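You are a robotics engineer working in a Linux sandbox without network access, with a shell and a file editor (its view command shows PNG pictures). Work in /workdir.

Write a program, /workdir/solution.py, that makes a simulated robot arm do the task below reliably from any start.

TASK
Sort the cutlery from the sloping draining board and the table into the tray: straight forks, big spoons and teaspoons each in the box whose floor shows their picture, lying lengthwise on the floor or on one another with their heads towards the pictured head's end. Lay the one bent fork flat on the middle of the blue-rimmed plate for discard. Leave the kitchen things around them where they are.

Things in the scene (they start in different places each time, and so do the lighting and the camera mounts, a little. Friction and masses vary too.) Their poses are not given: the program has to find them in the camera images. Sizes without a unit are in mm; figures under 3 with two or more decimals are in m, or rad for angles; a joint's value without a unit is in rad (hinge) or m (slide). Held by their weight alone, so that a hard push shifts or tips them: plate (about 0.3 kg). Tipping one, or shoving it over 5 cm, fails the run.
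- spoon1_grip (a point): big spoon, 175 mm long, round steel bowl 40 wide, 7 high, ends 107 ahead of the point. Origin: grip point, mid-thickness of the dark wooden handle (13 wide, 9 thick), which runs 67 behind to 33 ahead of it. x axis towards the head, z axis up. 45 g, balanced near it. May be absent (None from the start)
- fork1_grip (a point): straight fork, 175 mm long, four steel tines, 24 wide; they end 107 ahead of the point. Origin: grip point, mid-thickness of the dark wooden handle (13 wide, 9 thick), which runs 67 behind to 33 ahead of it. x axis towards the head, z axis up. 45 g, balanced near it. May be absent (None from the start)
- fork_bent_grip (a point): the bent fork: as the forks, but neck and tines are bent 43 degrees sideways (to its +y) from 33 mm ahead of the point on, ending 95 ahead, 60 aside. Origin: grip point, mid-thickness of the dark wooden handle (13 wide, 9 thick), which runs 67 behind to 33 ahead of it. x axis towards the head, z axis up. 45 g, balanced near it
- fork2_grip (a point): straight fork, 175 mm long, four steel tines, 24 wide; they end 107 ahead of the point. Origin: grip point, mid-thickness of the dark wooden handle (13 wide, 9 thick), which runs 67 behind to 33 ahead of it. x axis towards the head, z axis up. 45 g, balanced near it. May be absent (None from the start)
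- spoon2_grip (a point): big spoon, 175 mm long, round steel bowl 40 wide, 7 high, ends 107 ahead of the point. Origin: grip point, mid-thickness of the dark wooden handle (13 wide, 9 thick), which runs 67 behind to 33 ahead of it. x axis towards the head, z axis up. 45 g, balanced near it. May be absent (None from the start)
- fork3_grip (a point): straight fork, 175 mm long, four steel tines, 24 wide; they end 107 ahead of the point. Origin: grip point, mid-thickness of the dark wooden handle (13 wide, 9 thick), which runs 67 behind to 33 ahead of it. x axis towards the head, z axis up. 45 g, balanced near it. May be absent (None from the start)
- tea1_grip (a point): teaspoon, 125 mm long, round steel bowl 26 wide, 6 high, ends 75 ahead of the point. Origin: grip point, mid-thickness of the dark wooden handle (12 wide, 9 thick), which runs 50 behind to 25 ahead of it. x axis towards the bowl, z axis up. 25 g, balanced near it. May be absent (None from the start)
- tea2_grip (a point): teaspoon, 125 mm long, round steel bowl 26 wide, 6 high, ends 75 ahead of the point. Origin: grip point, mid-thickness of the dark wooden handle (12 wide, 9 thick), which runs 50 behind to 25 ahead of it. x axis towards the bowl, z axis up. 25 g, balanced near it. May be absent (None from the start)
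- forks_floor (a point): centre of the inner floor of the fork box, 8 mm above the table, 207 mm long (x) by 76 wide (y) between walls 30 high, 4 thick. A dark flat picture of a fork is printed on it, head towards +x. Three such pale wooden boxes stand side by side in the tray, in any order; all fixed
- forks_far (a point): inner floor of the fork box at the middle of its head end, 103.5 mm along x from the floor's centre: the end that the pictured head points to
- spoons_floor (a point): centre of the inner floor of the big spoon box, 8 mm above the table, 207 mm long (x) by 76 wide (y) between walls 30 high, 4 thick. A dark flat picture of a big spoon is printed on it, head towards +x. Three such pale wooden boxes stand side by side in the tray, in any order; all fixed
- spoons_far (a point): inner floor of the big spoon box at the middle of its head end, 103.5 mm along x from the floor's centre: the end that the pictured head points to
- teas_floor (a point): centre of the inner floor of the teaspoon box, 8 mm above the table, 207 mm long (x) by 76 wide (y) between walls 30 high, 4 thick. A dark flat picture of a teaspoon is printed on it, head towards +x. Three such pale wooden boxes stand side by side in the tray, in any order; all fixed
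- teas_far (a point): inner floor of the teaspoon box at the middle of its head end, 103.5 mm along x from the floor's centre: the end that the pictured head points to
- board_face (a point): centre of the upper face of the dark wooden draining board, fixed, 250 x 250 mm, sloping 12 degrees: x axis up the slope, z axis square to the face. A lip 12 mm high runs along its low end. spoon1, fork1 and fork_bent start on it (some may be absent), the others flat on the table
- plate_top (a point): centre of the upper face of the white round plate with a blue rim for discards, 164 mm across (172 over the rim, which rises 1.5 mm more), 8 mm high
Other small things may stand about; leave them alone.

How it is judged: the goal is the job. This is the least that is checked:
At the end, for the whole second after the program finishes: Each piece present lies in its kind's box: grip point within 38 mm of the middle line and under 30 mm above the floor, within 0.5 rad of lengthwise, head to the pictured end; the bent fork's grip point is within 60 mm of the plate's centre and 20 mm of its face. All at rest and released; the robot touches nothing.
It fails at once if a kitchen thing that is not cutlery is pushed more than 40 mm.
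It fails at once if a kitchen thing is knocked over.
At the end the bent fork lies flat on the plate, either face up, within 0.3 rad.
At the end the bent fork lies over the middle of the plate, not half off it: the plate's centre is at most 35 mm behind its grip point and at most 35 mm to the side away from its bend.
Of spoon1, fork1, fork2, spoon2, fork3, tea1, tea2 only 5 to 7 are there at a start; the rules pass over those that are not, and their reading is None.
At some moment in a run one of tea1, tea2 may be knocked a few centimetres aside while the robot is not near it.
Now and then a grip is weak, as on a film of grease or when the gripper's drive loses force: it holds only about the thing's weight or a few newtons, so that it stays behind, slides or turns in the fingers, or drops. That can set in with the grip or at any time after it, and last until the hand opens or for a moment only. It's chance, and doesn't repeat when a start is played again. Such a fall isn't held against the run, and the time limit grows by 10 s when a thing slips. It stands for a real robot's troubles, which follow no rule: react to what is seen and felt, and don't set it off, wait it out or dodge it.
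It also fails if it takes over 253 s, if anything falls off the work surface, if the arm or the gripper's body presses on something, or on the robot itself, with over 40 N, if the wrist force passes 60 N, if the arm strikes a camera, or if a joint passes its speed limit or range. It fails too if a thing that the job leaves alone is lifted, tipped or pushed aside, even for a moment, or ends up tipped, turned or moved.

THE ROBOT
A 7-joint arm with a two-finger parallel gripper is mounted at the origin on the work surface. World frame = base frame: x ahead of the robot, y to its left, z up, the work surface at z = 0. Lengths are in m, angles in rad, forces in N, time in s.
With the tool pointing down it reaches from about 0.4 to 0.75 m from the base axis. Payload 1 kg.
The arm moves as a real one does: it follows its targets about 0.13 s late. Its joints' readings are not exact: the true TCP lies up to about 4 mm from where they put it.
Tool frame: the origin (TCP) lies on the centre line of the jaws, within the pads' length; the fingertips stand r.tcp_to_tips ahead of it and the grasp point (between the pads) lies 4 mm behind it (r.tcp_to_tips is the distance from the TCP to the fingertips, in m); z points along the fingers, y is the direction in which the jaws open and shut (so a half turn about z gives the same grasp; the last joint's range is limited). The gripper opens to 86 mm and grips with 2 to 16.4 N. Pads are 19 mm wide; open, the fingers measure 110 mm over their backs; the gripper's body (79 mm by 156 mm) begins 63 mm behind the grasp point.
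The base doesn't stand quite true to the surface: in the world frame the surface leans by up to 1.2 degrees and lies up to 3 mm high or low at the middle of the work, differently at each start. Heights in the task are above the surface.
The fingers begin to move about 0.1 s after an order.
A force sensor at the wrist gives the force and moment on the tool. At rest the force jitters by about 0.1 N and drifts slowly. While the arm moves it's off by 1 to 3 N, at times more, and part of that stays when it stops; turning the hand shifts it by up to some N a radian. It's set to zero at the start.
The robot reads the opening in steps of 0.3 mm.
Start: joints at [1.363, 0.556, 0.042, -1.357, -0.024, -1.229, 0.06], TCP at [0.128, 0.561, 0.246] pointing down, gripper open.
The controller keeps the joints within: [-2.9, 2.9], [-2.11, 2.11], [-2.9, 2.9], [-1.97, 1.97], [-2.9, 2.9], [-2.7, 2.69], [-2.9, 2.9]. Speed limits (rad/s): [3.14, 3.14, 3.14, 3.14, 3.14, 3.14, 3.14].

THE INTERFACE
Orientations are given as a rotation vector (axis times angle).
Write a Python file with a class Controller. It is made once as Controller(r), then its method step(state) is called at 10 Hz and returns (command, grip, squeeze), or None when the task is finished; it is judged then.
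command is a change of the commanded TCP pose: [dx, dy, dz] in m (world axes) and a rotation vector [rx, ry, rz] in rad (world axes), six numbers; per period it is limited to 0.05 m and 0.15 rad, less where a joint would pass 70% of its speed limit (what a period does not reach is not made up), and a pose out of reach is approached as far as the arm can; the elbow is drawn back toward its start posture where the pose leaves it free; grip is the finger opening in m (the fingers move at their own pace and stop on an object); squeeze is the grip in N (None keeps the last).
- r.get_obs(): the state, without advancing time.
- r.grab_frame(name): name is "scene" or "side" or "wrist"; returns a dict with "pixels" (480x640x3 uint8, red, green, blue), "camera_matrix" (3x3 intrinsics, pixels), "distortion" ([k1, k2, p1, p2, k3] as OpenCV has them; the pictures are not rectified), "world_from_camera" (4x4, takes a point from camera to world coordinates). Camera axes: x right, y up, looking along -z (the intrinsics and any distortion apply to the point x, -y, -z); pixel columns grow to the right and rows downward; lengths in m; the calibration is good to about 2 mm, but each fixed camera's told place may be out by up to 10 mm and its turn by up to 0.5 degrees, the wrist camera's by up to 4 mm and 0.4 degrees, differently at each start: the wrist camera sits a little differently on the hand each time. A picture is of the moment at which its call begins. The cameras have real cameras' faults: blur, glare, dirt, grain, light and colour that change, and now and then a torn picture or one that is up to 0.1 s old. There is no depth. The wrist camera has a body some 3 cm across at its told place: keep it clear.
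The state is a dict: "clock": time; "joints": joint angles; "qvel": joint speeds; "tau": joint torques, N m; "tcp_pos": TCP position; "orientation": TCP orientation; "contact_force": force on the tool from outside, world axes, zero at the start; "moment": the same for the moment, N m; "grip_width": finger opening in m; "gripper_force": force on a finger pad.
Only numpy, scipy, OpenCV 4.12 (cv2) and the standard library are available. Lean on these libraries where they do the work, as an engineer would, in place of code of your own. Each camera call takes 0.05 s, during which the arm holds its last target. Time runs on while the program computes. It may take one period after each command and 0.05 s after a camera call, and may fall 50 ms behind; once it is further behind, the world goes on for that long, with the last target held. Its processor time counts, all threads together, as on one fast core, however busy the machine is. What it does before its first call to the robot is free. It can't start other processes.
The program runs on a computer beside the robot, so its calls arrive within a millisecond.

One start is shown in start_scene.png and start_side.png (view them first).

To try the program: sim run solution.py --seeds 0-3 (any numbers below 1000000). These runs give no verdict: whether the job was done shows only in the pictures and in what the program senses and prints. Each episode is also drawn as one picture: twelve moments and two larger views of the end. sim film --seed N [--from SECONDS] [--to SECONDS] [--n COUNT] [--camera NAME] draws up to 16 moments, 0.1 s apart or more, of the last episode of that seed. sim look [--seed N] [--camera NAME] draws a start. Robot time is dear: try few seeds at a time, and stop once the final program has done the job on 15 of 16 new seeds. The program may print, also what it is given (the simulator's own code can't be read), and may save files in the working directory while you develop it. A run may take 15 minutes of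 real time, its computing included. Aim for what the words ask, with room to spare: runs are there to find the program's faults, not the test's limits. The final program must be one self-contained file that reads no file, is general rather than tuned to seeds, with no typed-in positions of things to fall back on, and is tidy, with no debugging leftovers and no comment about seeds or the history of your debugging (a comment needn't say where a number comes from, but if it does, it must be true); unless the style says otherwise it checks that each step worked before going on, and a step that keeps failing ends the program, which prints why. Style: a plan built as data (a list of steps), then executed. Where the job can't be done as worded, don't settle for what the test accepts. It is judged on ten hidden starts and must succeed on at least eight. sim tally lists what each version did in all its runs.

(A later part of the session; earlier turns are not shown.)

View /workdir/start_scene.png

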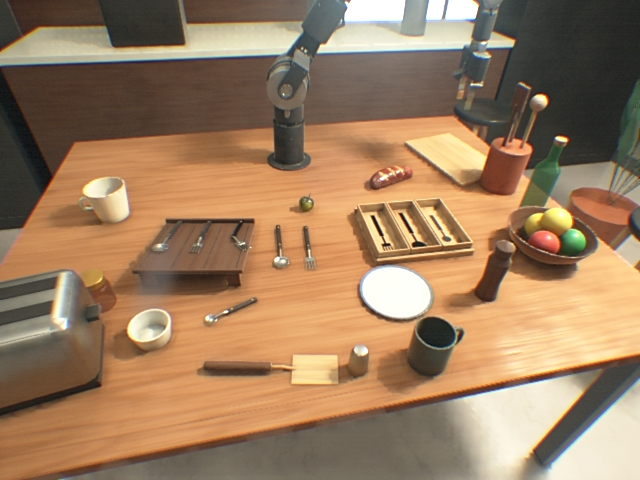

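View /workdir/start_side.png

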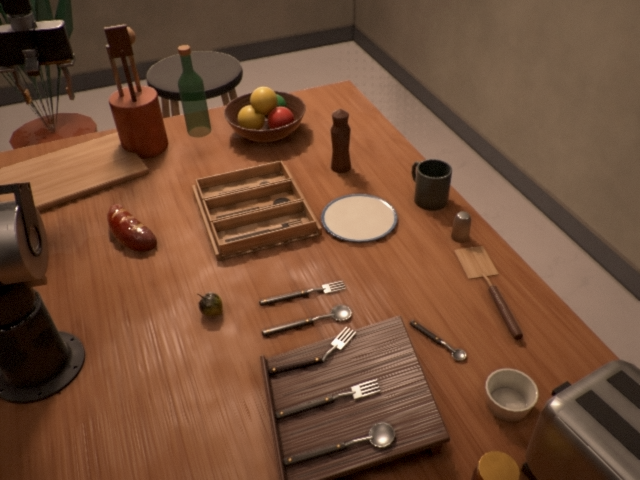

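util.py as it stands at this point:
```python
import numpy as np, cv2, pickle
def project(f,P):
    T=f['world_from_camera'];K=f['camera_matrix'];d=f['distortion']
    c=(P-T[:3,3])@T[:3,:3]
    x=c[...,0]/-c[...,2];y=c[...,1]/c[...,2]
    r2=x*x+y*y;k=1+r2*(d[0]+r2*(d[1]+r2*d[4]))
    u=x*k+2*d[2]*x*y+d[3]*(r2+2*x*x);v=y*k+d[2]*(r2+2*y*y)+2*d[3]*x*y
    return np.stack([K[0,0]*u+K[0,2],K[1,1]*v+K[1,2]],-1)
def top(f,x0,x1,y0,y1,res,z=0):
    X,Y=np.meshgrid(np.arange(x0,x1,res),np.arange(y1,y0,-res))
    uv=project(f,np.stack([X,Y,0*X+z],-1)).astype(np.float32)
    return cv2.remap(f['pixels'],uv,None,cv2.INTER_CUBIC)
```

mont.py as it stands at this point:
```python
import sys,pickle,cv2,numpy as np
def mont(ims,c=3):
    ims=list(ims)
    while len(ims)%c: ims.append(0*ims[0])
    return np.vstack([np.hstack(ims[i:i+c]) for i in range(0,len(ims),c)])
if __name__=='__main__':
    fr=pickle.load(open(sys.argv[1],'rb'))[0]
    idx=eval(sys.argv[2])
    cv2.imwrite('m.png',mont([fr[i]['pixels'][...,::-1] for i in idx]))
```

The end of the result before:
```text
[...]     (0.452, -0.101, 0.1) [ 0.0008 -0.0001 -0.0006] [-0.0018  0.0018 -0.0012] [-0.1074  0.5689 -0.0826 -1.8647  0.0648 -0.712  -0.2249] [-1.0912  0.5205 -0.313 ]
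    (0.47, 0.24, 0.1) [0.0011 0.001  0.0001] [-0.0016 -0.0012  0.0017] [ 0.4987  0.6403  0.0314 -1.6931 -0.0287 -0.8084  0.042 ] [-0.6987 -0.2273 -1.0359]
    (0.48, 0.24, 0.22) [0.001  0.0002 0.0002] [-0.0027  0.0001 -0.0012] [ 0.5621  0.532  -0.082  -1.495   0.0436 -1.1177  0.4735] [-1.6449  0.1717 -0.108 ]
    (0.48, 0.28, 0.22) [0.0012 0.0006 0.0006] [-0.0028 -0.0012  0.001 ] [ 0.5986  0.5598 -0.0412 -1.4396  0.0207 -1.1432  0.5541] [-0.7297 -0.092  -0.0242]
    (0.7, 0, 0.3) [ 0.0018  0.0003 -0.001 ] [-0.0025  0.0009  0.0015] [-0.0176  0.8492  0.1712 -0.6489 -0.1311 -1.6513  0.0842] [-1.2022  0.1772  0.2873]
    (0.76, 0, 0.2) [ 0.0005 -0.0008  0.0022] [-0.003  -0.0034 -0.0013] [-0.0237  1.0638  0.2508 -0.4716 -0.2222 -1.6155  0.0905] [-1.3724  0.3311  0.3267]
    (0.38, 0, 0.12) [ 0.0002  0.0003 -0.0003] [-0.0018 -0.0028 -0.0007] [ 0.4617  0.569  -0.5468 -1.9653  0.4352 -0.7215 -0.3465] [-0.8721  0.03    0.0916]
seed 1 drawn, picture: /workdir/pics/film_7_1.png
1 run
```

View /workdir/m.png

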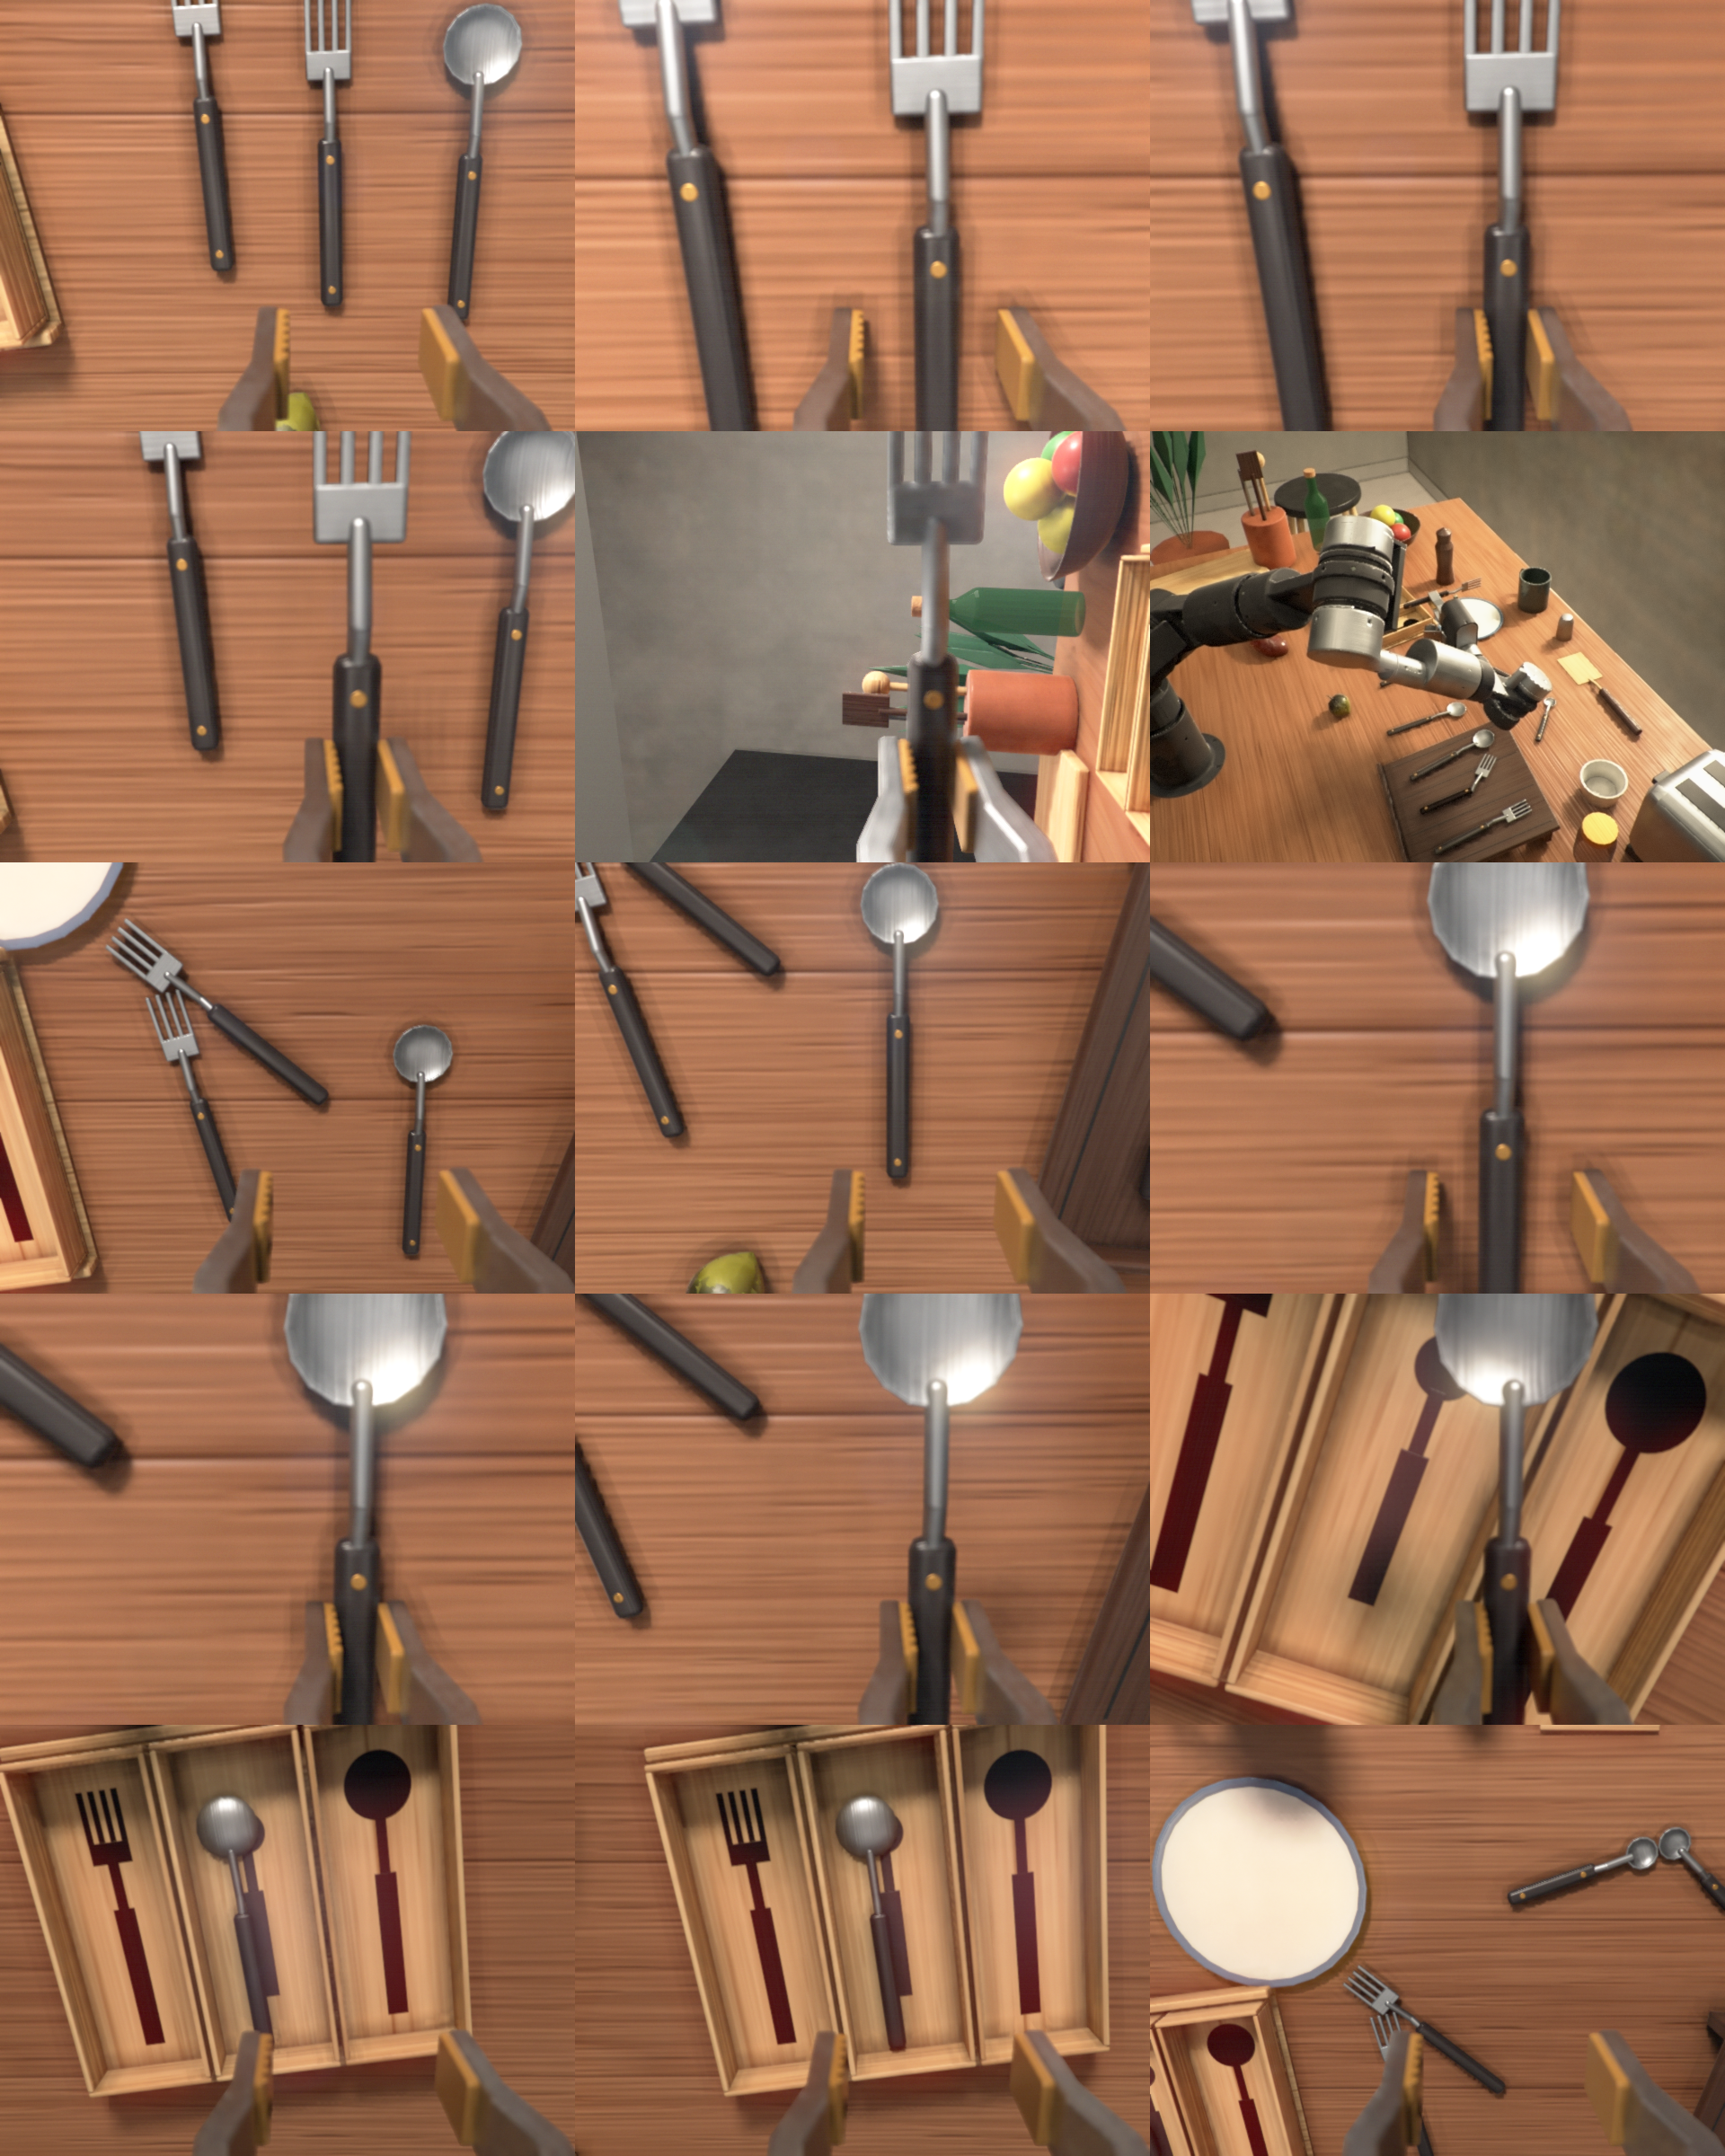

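```bash
cd /workdir; cat > feat.py <<'E'
from util import *
from mont import mont
L=lambda n:pickle.load(open(f'data/{n}.pkl','rb'))[0]
fs=[L('c3')[6],L('c3')[7],L('c1')[6],L('e0')[13],L('c3')[2]]
ims=[]
for f in fs:
    g=np.log(cv2.GaussianBlur(f['pixels'].astype(np.float32),(0,0),1.0)+20)
    red=g[...,0]-g[...,2]
    G=lambda a:cv2.cvtColor(np.clip(a*255,0,255).astype(np.uint8),cv2.COLOR_GRAY2BGR)
    ims+=[f['pixels'][...,::-1],G(red+.1),G((g[...,0]-3.5+1.5*red)/3.5)]
cv2.imwrite('m.png',mont(ims))
E
python3 feat.py
```

View /workdir/m.png

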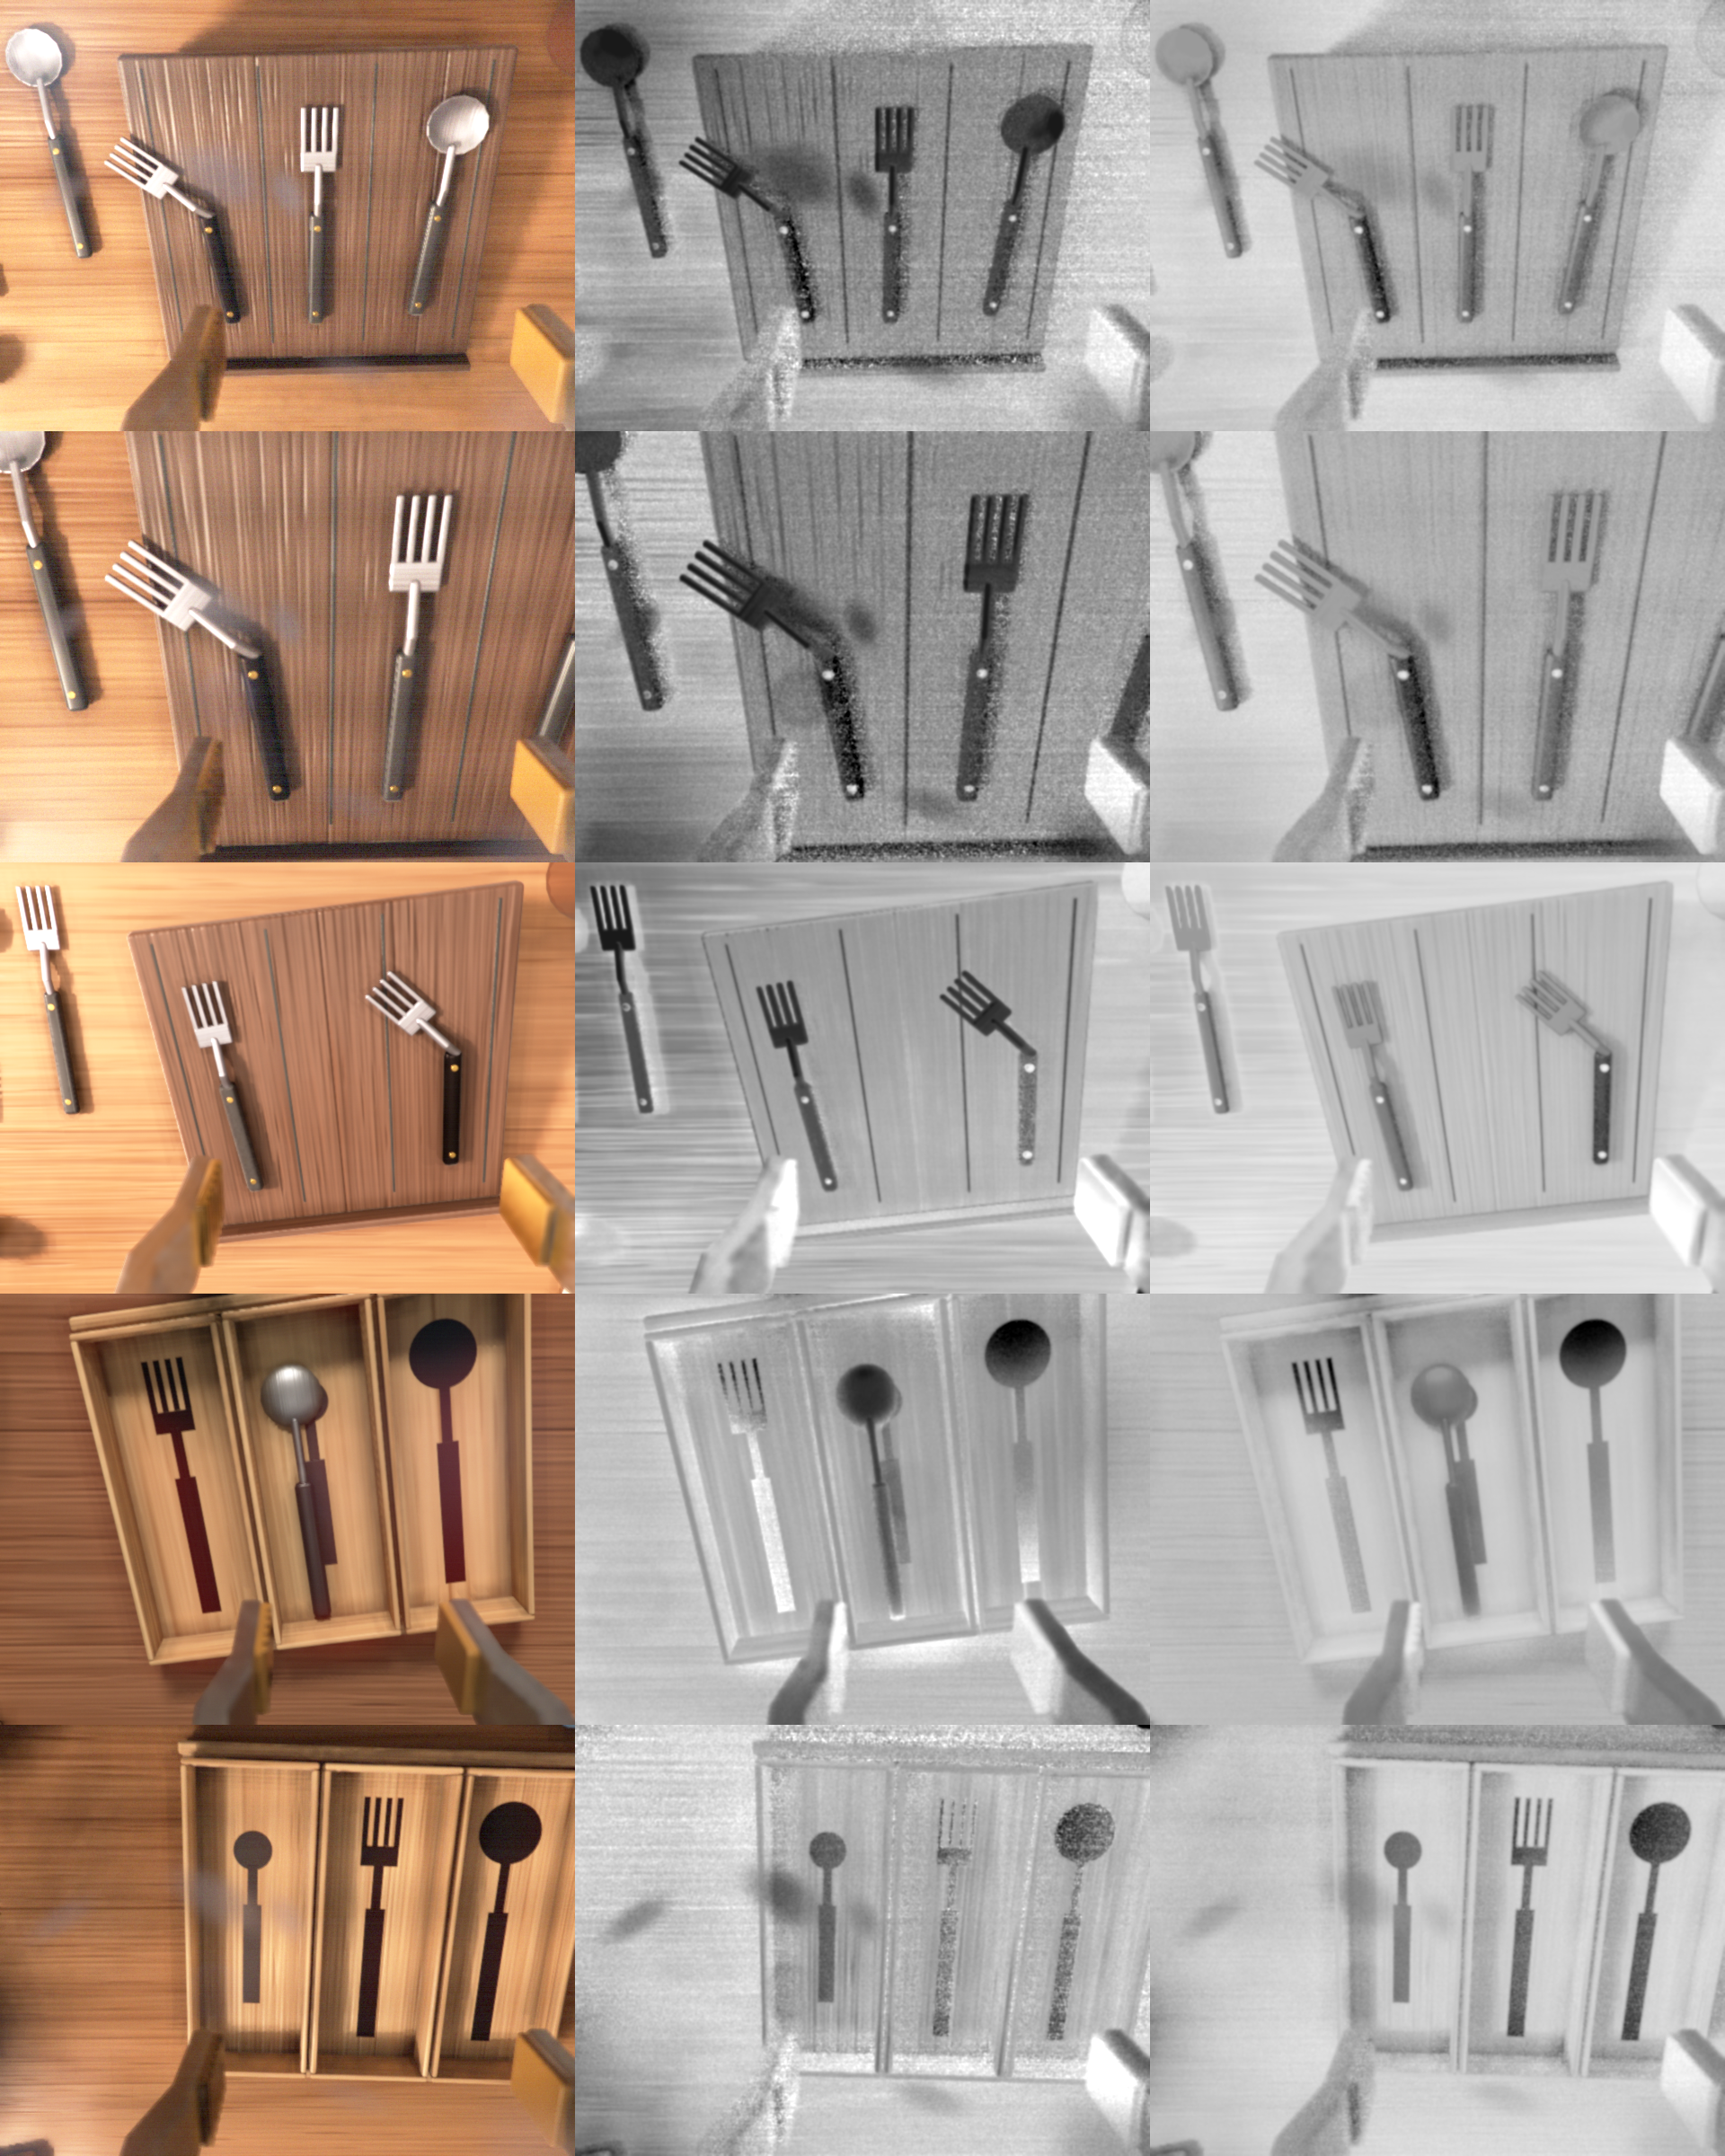

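```bash
cd /workdir; cat > vis.py <<'E'
"""Sort cutlery into its tray and lay the bent fork on the discard plate.

Everything is found with the wrist camera, by fitting outlines of the known shapes to its
pictures; the last millimetres of height are found by touch. The job is a list of steps,
drawn up from a survey of the table. Each step checks its result, and when one fails the
list is drawn up again from what the camera then shows.

A pose is (x, y, z, yaw, pitch) in the world frame, pitch positive with its x axis rising.
"""
from dataclasses import dataclass
from itertools import permutations, product

import cv2
import numpy as np
from scipy.optimize import differential_evolution
from scipy.spatial.transform import Rotation

MM = 1e-3


# ---------------------------------------------------------------- geometry

def wrap(angle):
    return (angle + np.pi) % (2 * np.pi) - np.pi


def axes(pose):
    """Rotation matrix of a pose, or a stack of them for a stack of poses."""
    return Rotation.from_euler("ZY", np.asarray(pose)[..., 3:] * [1, -1]).as_matrix()


def shifted(pose, ahead=0.0, left=0.0, up=0.0, turn=0.0):
    """The pose moved along its own axes, then turned about the vertical."""
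    return np.r_[pose[:3] + axes(pose) @ [ahead, left, up], pose[3] + turn, pose[4]]


def reversed_pose(pose):
    return np.r_[pose[:3], pose[3] + np.pi, -pose[4]]


def local(pose, point):
    """A world point in the frame of a pose."""
    return (np.asarray(point)[..., :3] - pose[:3]) @ axes(pose)


def distance(a, b):
    """Horizontal distance between two poses."""
    return np.hypot(*(a[:2] - b[:2]))


# ---------------------------------------------------------------- outlines
# An outline is a list of parts. A part is an array of probes (x, y in, x, y out), each a
# point just inside the shape and one just outside, with the cues that should tell them apart.

GREY, DULL, DARK = range(3)     # cues: low on bare steel, on handles, on anything dark


def edge(start, end, step, gap=1.5):
    """Probes along a straight edge with the shape to its left (mm)."""
    start, end = np.array(start, float), np.array(end, float)
    length = np.linalg.norm(end - start)
    count = max(1, round(length / step))
    points = start + np.outer((np.arange(count) + 0.5) / count, end - start)
    inward = (end - start)[::-1] * [-1, 1] / length * gap
    return np.stack([points + inward, points - inward], 1)


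def sides(rear, front, width, step, gap=1.5):
    half = width / 2
    return np.vstack([edge((rear, -half), (front, -half), step, gap),
                      edge((front, half), (rear, half), step, gap)])


def ring(centre, inner, outer, count, skip=0.0):
    """Probes round a circle, leaving out `skip` rad either side of its rear point."""
    angles = np.linspace(skip - np.pi, np.pi - skip, count)
    spokes = np.c_[np.cos(angles), np.sin(angles)]
    return np.stack([spokes * inner, spokes * outer], 1) + [centre, 0]


def handle(rear, front, width):
    butt = edge((rear, 4), (rear, -4), 1.4)
    shoulders = [[(front - 2, y), (front + 2, 1.2 * y)] for y in (-4.5, 4.5) * 2]
    return np.vstack([sides(rear + 2, front - 2, width, 7), butt, shoulders])


def fork_head():
    tines = [[(x, y), (x, y + side * 3.5)] for x in (85, 93, 101)
             for y in (-10.5, -3.5, 3.5, 10.5) for side in (-1, 1)]
    tips = [[(105, y), (109.5, y)] for y in (-10.5, -3.5, 3.5, 10.5)]
    return np.vstack([sides(37, 63, 5.5, 5, 2), sides(66, 78, 24, 3), tines, tips,
                      edge((65, 11), (65, 4), 2), edge((65, -4), (65, -11), 2)])


def spoon_head(neck, centre, radius):
    return np.vstack([sides(neck + 4, centre - radius - 2, 5.5, 5, 2),
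                      ring(centre, radius - 1.8, radius + 1.5, 36, 0.35)])


def bent(head, angle):
    c, s = np.cos(angle), np.sin(angle)
    return (head - [33, 0]) @ [[c, s], [-s, c]] + [33, 0]


class Outline:
    def __init__(self, *parts):
        probes = np.vstack([probe for probe, _ in parts]) * MM
        self.points = np.c_[probes.reshape(-1, 2), np.tile([0, 1], (2 * len(probes), 1))].T
        self.part = np.concatenate([np.arange(len(parts)) == [[i]] * np.ones((len(p), 1))
                                    for i, (p, _) in enumerate(parts)]).astype(np.float32)
        self.cues = np.concatenate([np.tile(np.isin(range(3), cues), (len(p), 1))
                                    for p, cues in parts])


BEND = np.radians(43)
LONG_HANDLE, SHORT_HANDLE = handle(-67, 33, 13), handle(-50, 25, 12)
SHAPES = {                      # name: kind, handle, head
    "fork": ("fork", LONG_HANDLE, fork_head()),
    "spoon": ("spoon", LONG_HANDLE, spoon_head(33, 87.5, 20)),
    "teaspoon": ("teaspoon", SHORT_HANDLE, spoon_head(25, 62, 13)),
    "bent fork": ("bent fork", LONG_HANDLE, bent(fork_head(), BEND)),
    "bent fork, face down": ("bent fork", LONG_HANDLE, bent(fork_head(), -BEND)),
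}
OUTLINES = {name: Outline((grip, [DULL]), (head, [GREY, DARK]))
            for name, (_, grip, head) in SHAPES.items()}


# ---------------------------------------------------------------- vision

class View:
    """One undistorted wrist picture as cue images, NaN where the fingers hide the scene."""

    def __init__(self, pixels, frame, state):
        matrix, camera = frame["camera_matrix"], frame["world_from_camera"]
        self.eye = camera[:3, 3]
        self.projection = matrix @ np.diag([1, -1, -1]) @ np.linalg.inv(camera)[:3]
        image = cv2.undistort(pixels, matrix, frame["distortion"]).astype(np.float32)
        red, green, blue = cv2.split(cv2.GaussianBlur(image, (0, 0), 0.8))
        light = cv2.blur(red, (61, 61)) + 20
        self.cues = cv2.merge([np.log((red + 30) / (blue + 30)) / 0.12,
                               (red - 0.7 * blue) / light / 0.15,
                               np.log(green + 20) / 0.6])
        hidden = np.ones(red.shape, np.uint8)
        hidden[5:-5, 5:-5] = 0
        tool = Rotation.from_rotvec(state["orientation"])
        half = state["grip_width"] / 2
        for side in (-1, 1):
            corners = [(x * MM, side * (half + y * MM), z * MM) for x in (-12, 12)
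                       for y, z in ((-2, 10), (10, 10), (-2, -40), (18, -40))]
            uvw = np.c_[tool.apply(corners) + state["tcp_pos"], np.ones(8)] @ self.projection.T
            cv2.fillConvexPoly(hidden, cv2.convexHull(np.int32(uvw[:, :2] / uvw[:, 2:])), 1)
        self.cues[hidden > 0] = np.nan

    def contrast(self, outline, frames):
        """Per placement (n, 4, 4) and probe: -1 to 1, high on a true edge, NaN if unseen."""
        uvw = np.float32(self.projection @ frames) @ np.float32(outline.points)
        seen = cv2.remap(self.cues, uvw[:, 0] / uvw[:, 2], uvw[:, 1] / uvw[:, 2],
                         cv2.INTER_LINEAR, borderValue=[np.nan] * 3)
        step = seen[:, 1::2] - seen[:, ::2] - np.float32(1e3) * ~outline.cues
        return np.tanh(np.maximum(np.maximum(step[..., 0], step[..., 1]), step[..., 2]))

    def from_above(self, cue, height, pixel):
        """A cue image laid out on a level plane, and the map from its pixels to x, y."""
        to_image = self.projection @ [[1, 0, 0], [0, 1, 0], [0, 0, height], [0, 0, 1]]
        corners = cv2.perspectiveTransform(
            np.float32([[(0, 0), (640, 0), (640, 480), (0, 480)]]), np.linalg.inv(to_image))
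        centre, radius = cv2.minEnclosingCircle(corners)
        size = int(2 * radius / pixel)
        to_plane = np.array([[pixel, 0, centre[0] - radius], [0, pixel, centre[1] - radius],
                             [0, 0, 1]])
        image = cv2.warpPerspective(self.cues[..., cue], to_image @ to_plane, (size, size),
                                    flags=cv2.INTER_LINEAR | cv2.WARP_INVERSE_MAP,
                                    borderValue=np.nan)
        return image, to_plane[:2]


def part_scores(views, outline, poses, enough=0.8):
    """Mean contrast of each part; a part of which less than `enough` shows is marked down."""
    poses = np.atleast_2d(poses)
    frames = np.tile(np.eye(4), (len(poses), 1, 1))
    frames[:, :3, :3], frames[:, :3, 3] = axes(poses), poses[:, :3]
    contrast = np.stack([view.contrast(outline, frames) for view in views])
    seen = np.isfinite(contrast)
    total = np.where(seen, contrast, 0).sum(0) @ outline.part
    count = np.float32(seen.sum(0)) @ outline.part
    return total / np.maximum(count, enough * len(views) * outline.part.sum(0))


def varied(views, pose, changes):
    """Poses changed by (ahead, left, up, yaw, pitch); up is along the line of sight."""
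    sight = np.mean([view.eye for view in views], 0) - pose[:3]
    basis = np.eye(5)
    basis[:3, :3] = np.vstack([axes(pose).T[:2], sight / sight[2]])
    return pose + changes @ basis


def fit(views, outline, pose, spread, enough=0.8, rounds=20):
    """The best pose within `spread` of a guess, and the score of its weakest part."""
    def cost(changes):
        return -part_scores(views, outline, varied(views, pose, changes.T), enough).mean(1)

    best = differential_evolution(cost, [(-s, s) for s in spread], x0=np.zeros(5), popsize=10,
                                  maxiter=rounds, tol=0, polish=False, rng=0, mutation=(0.4, 0.8),
                                  recombination=0.9, vectorized=True, updating="deferred")
    pose = varied(views, pose, best.x)
    return pose, part_scores(views, outline, pose, enough).min()


def handle_candidates(view, height=0.025, pixel=2 * MM, limit=14):
    """Poses of the dull bars in a view that might be handles, clearest first."""
    image, to_plane = view.from_above(DULL, height, pixel)
    size = len(image)
    peaks = []
    for degrees in range(0, 180, 5):
        turn = cv2.getRotationMatrix2D((size / 2, size / 2), degrees, 1)
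        turned = cv2.warpAffine(image, turn, (size, size), borderValue=np.nan)
        flank = np.minimum(np.roll(turned, 5, 0), np.roll(turned, -5, 0))
        bar = cv2.blur(cv2.patchNaNs(np.tanh((flank - turned) / 2), 0), (35, 4))
        back = np.vstack([cv2.invertAffineTransform(turn), [0, 0, 1]])
        tops = (bar > 0.15) & (bar == cv2.dilate(bar, np.ones((7, 35), np.uint8)))
        for row, column in np.argwhere(tops):
            peaks.append((bar[row, column], *(to_plane @ back @ [column, row, 1]), degrees))
    poses = []
    for _, x, y, degrees in sorted(peaks, reverse=True):
        pose = np.array([x, y, height, np.radians(degrees), 0])
        if not any(np.all(abs(local(other, pose)[:2]) < [0.045, 0.008])
                   and abs(np.sin(other[3] - pose[3])) < 0.5 for other in poses):
            poses.append(pose)
    return poses[:limit]


@dataclass(eq=False)
class Piece:
    shape: str
    pose: np.ndarray
    score: float

    @property
    def kind(self):
        return SHAPES[self.shape][0]


COARSE = np.array(list(product(np.arange(-40, 9, 3) * MM, [0], [-0.02, 0.005, 0.03],
                               [-0.035, 0, 0.035], [0])))
MIN_SCORE = 0.4


def identify(view, bar):
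    """The piece that best explains a candidate handle."""
    guesses = []
    for end in (bar, reversed_pose(bar)):
        poses = varied([view], end, COARSE * [-1, 1, 1, 1, 1])
        for shape, outline in OUTLINES.items():
            scores = part_scores([view], outline, poses).mean(1)
            guesses.append((scores.max(), shape, poses[scores.argmax()]))
    guesses.sort(key=lambda guess: -guess[0])
    pieces = [Piece(shape, *fit([view], OUTLINES[shape], pose, [5 * MM, 3 * MM, 0.025, 0.06, 0.3],
                                rounds=10))
              for score, shape, pose in guesses[:2] if score > max(0.3, guesses[0][0] - 0.08)]
    return max(pieces, key=lambda piece: piece.score, default=None)


def distinct(pieces, apart):
    """Of pieces whose handles coincide to within `apart`, only the best fitting."""
    kept = []
    for piece in sorted(pieces, key=lambda piece: -piece.score):
        if not any(np.all(abs(local(other.pose, piece.pose)[:2]) < [0.05, apart])
                   and abs(np.sin(other.pose[3] - piece.pose[3])) < 0.3 for other in kept):
            kept.append(piece)
    return kept


def detect(view):
    """The cutlery in one view, pictures of it included; heights are only rough."""
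    pieces = [identify(view, bar) for bar in handle_candidates(view)]
    return distinct([piece for piece in pieces if piece and piece.score > MIN_SCORE], 8 * MM)
E
cat > tv.py <<'E'
import sys,time,pickle,importlib,cv2,numpy as np
from mont import mont
import os
V=importlib.import_module(os.environ.get('MOD','vis'))
cv2.setNumThreads(1)
def draw(f,v,ps,bars=()):
    im=cv2.undistort(f['pixels'],f['camera_matrix'],f['distortion'])[...,::-1].copy()
    im[np.isnan(v.cues[...,0])]//=2
    P=lambda p:(lambda q:q[:,:2]/q[:,2:])(np.c_[p,np.ones(len(p))]@v.projection.T)
    for b in bars:
        u=P(np.array([V.shifted(b,-.01)[:3],V.shifted(b,.01)[:3]])).astype(int); cv2.line(im,tuple(u[0]),tuple(u[1]),(255,255,0),1)
    for p in ps:
        o=V.OUTLINES[p.shape].points[:3].T; o=(o[::2]+o[1::2])/2
        for u in P(o@V.axes(p.pose).T+p.pose[:3]): cv2.circle(im,tuple(np.int32(u.round())),1,(0,255,0) if p.score>.4 else (0,0,255),-1)
        u=P(p.pose[None,:3])[0].astype(int); cv2.putText(im,'%s %.2f z%d'%(p.shape[:5],p.score,p.pose[2]*1e3),(u[0]-40,u[1]+int(p.pose[1]*1e3)%40),0,.5,(255,255,255),1,cv2.LINE_AA)
    return im
if __name__=='__main__':
    V.MIN_SCORE=.25
    ims=[]
    for a in sys.argv[1:]:
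        n,idx=a.split(':'); fr=pickle.load(open(f'data/{n}.pkl','rb'))[0]
        for i in eval(idx+','):
            f=fr[i]; t=time.process_time(); v=V.View(f['pixels'],f,f['st']); t1=time.process_time(); b=V.handle_candidates(v); t2=time.process_time(); ps=V.detect(v); t3=time.process_time()
            print(n,i,len(b),'%.2f %.2f %.2f'%(t1-t,t2-t1,t3-t2),[(p.shape,round(float(p.score),2)) for p in ps])
            ims.append(draw(f,v,ps,b))
    cv2.imwrite('m.png',mont(ims))
E
OMP_NUM_THREADS=1 python3 tv.py c3:2,3,4,5,6,7 e0:6,13,14 c2:2,6,7
```

View /workdir/m.png

```text
c3 2 14 0.01 0.04 0.27 [('spoon', 0.98), ('teaspoon', 0.98), ('fork', 0.98), ('teaspoon', 0.48), ('teaspoon', 0.46), ('spoon', 0.44), ('bent fork', 0.38), ('spoon', 0.35), ('teaspoon', 0.34), ('bent fork', 0.32), ('spoon', 0.31), ('fork', 0.31)]
c3 3 14 0.01 0.05 0.31 [('teaspoon', 0.5), ('teaspoon', 0.44), ('spoon', 0.41), ('spoon', 0.4), ('teaspoon', 0.38), ('bent fork', 0.37), ('teaspoon', 0.36), ('bent fork, face down', 0.35), ('bent fork', 0.35), ('bent fork', 0.35), ('teaspoon', 0.33), ('fork', 0.31)]
c3 4 14 0.01 0.03 0.25 [('spoon', 0.94), ('fork', 0.89), ('spoon', 0.59), ('teaspoon', 0.56), ('teaspoon', 0.46), ('spoon', 0.43), ('teaspoon', 0.41), ('bent fork, face down', 0.35), ('spoon', 0.31), ('teaspoon', 0.3)]
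c3 5 9 0.01 0.02 0.18 [('teaspoon', 0.82), ('bent fork', 0.42), ('teaspoon', 0.42), ('teaspoon', 0.41), ('spoon', 0.34), ('teaspoon', 0.32), ('bent fork, face down', 0.27)]
c3 6 14 0.01 0.04 0.25 [('bent fork', 0.73), ('teaspoon', 0.63), ('teaspoon', 0.61), ('spoon', 0.56), ('teaspoon', 0.5), ('teaspoon', 0.49), ('spoon', 0.32), ('bent fork, face down', 0.32), ('teaspoon', 0.28)]
c3 7 12 0.01 0.02 0.22 [('bent fork', 0.68), ('teaspoon', 0.63), ('teaspoon', 0.59), ('bent fork, face down', 0.51), ('bent fork', 0.47), ('teaspoon', 0.44), ('teaspoon', 0.41), ('teaspoon', 0.34), ('bent fork, face down', 0.31), ('bent fork, face down', 0.27)]
e0 6 14 0.01 0.03 0.21 [('spoon', 0.97), ('fork', 0.93), ('teaspoon', 0.88), ('teaspoon', 0.5), ('teaspoon', 0.39), ('spoon', 0.33), ('bent fork, face down', 0.32), ('teaspoon', 0.3)]
e0 13 14 0.01 0.03 0.27 [('fork', 0.98), ('spoon', 0.96), ('spoon', 0.7), ('teaspoon', 0.45), ('teaspoon', 0.36), ('teaspoon', 0.35), ('fork', 0.34), ('spoon', 0.34), ('bent fork', 0.33), ('bent fork', 0.27)]
e0 14 14 0.01 0.04 0.27 [('fork', 0.86), ('teaspoon', 0.54), ('teaspoon', 0.51), ('teaspoon', 0.48), ('teaspoon', 0.43), ('bent fork', 0.41), ('bent fork', 0.4), ('teaspoon', 0.38), ('teaspoon', 0.35), ('teaspoon', 0.35), ('fork', 0.29), ('teaspoon', 0.29)]
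c2 2 14 0.01 0.05 0.29 [('spoon', 1.0), ('fork', 1.0), ('teaspoon', 1.0), ('fork', 0.47), ('teaspoon', 0.44), ('spoon', 0.44), ('teaspoon', 0.41), ('fork', 0.36), ('bent fork', 0.36), ('teaspoon', 0.36), ('fork', 0.32), ('fork', 0.29)]
c2 6 14 0.01 0.04 0.27 [('bent fork', 0.88), ('teaspoon', 0.64), ('teaspoon', 0.59), ('teaspoon', 0.45), ('bent fork', 0.43), ('teaspoon', 0.36), ('teaspoon', 0.35), ('spoon', 0.35), ('bent fork', 0.35), ('teaspoon', 0.34), ('spoon', 0.34)]
c2 7 12 0.01 0.02 0.22 [('bent fork', 0.89), ('teaspoon', 0.76), ('teaspoon', 0.61), ('teaspoon', 0.53), ('spoon', 0.36), ('spoon', 0.34), ('teaspoon', 0.32), ('teaspoon', 0.32)]
```

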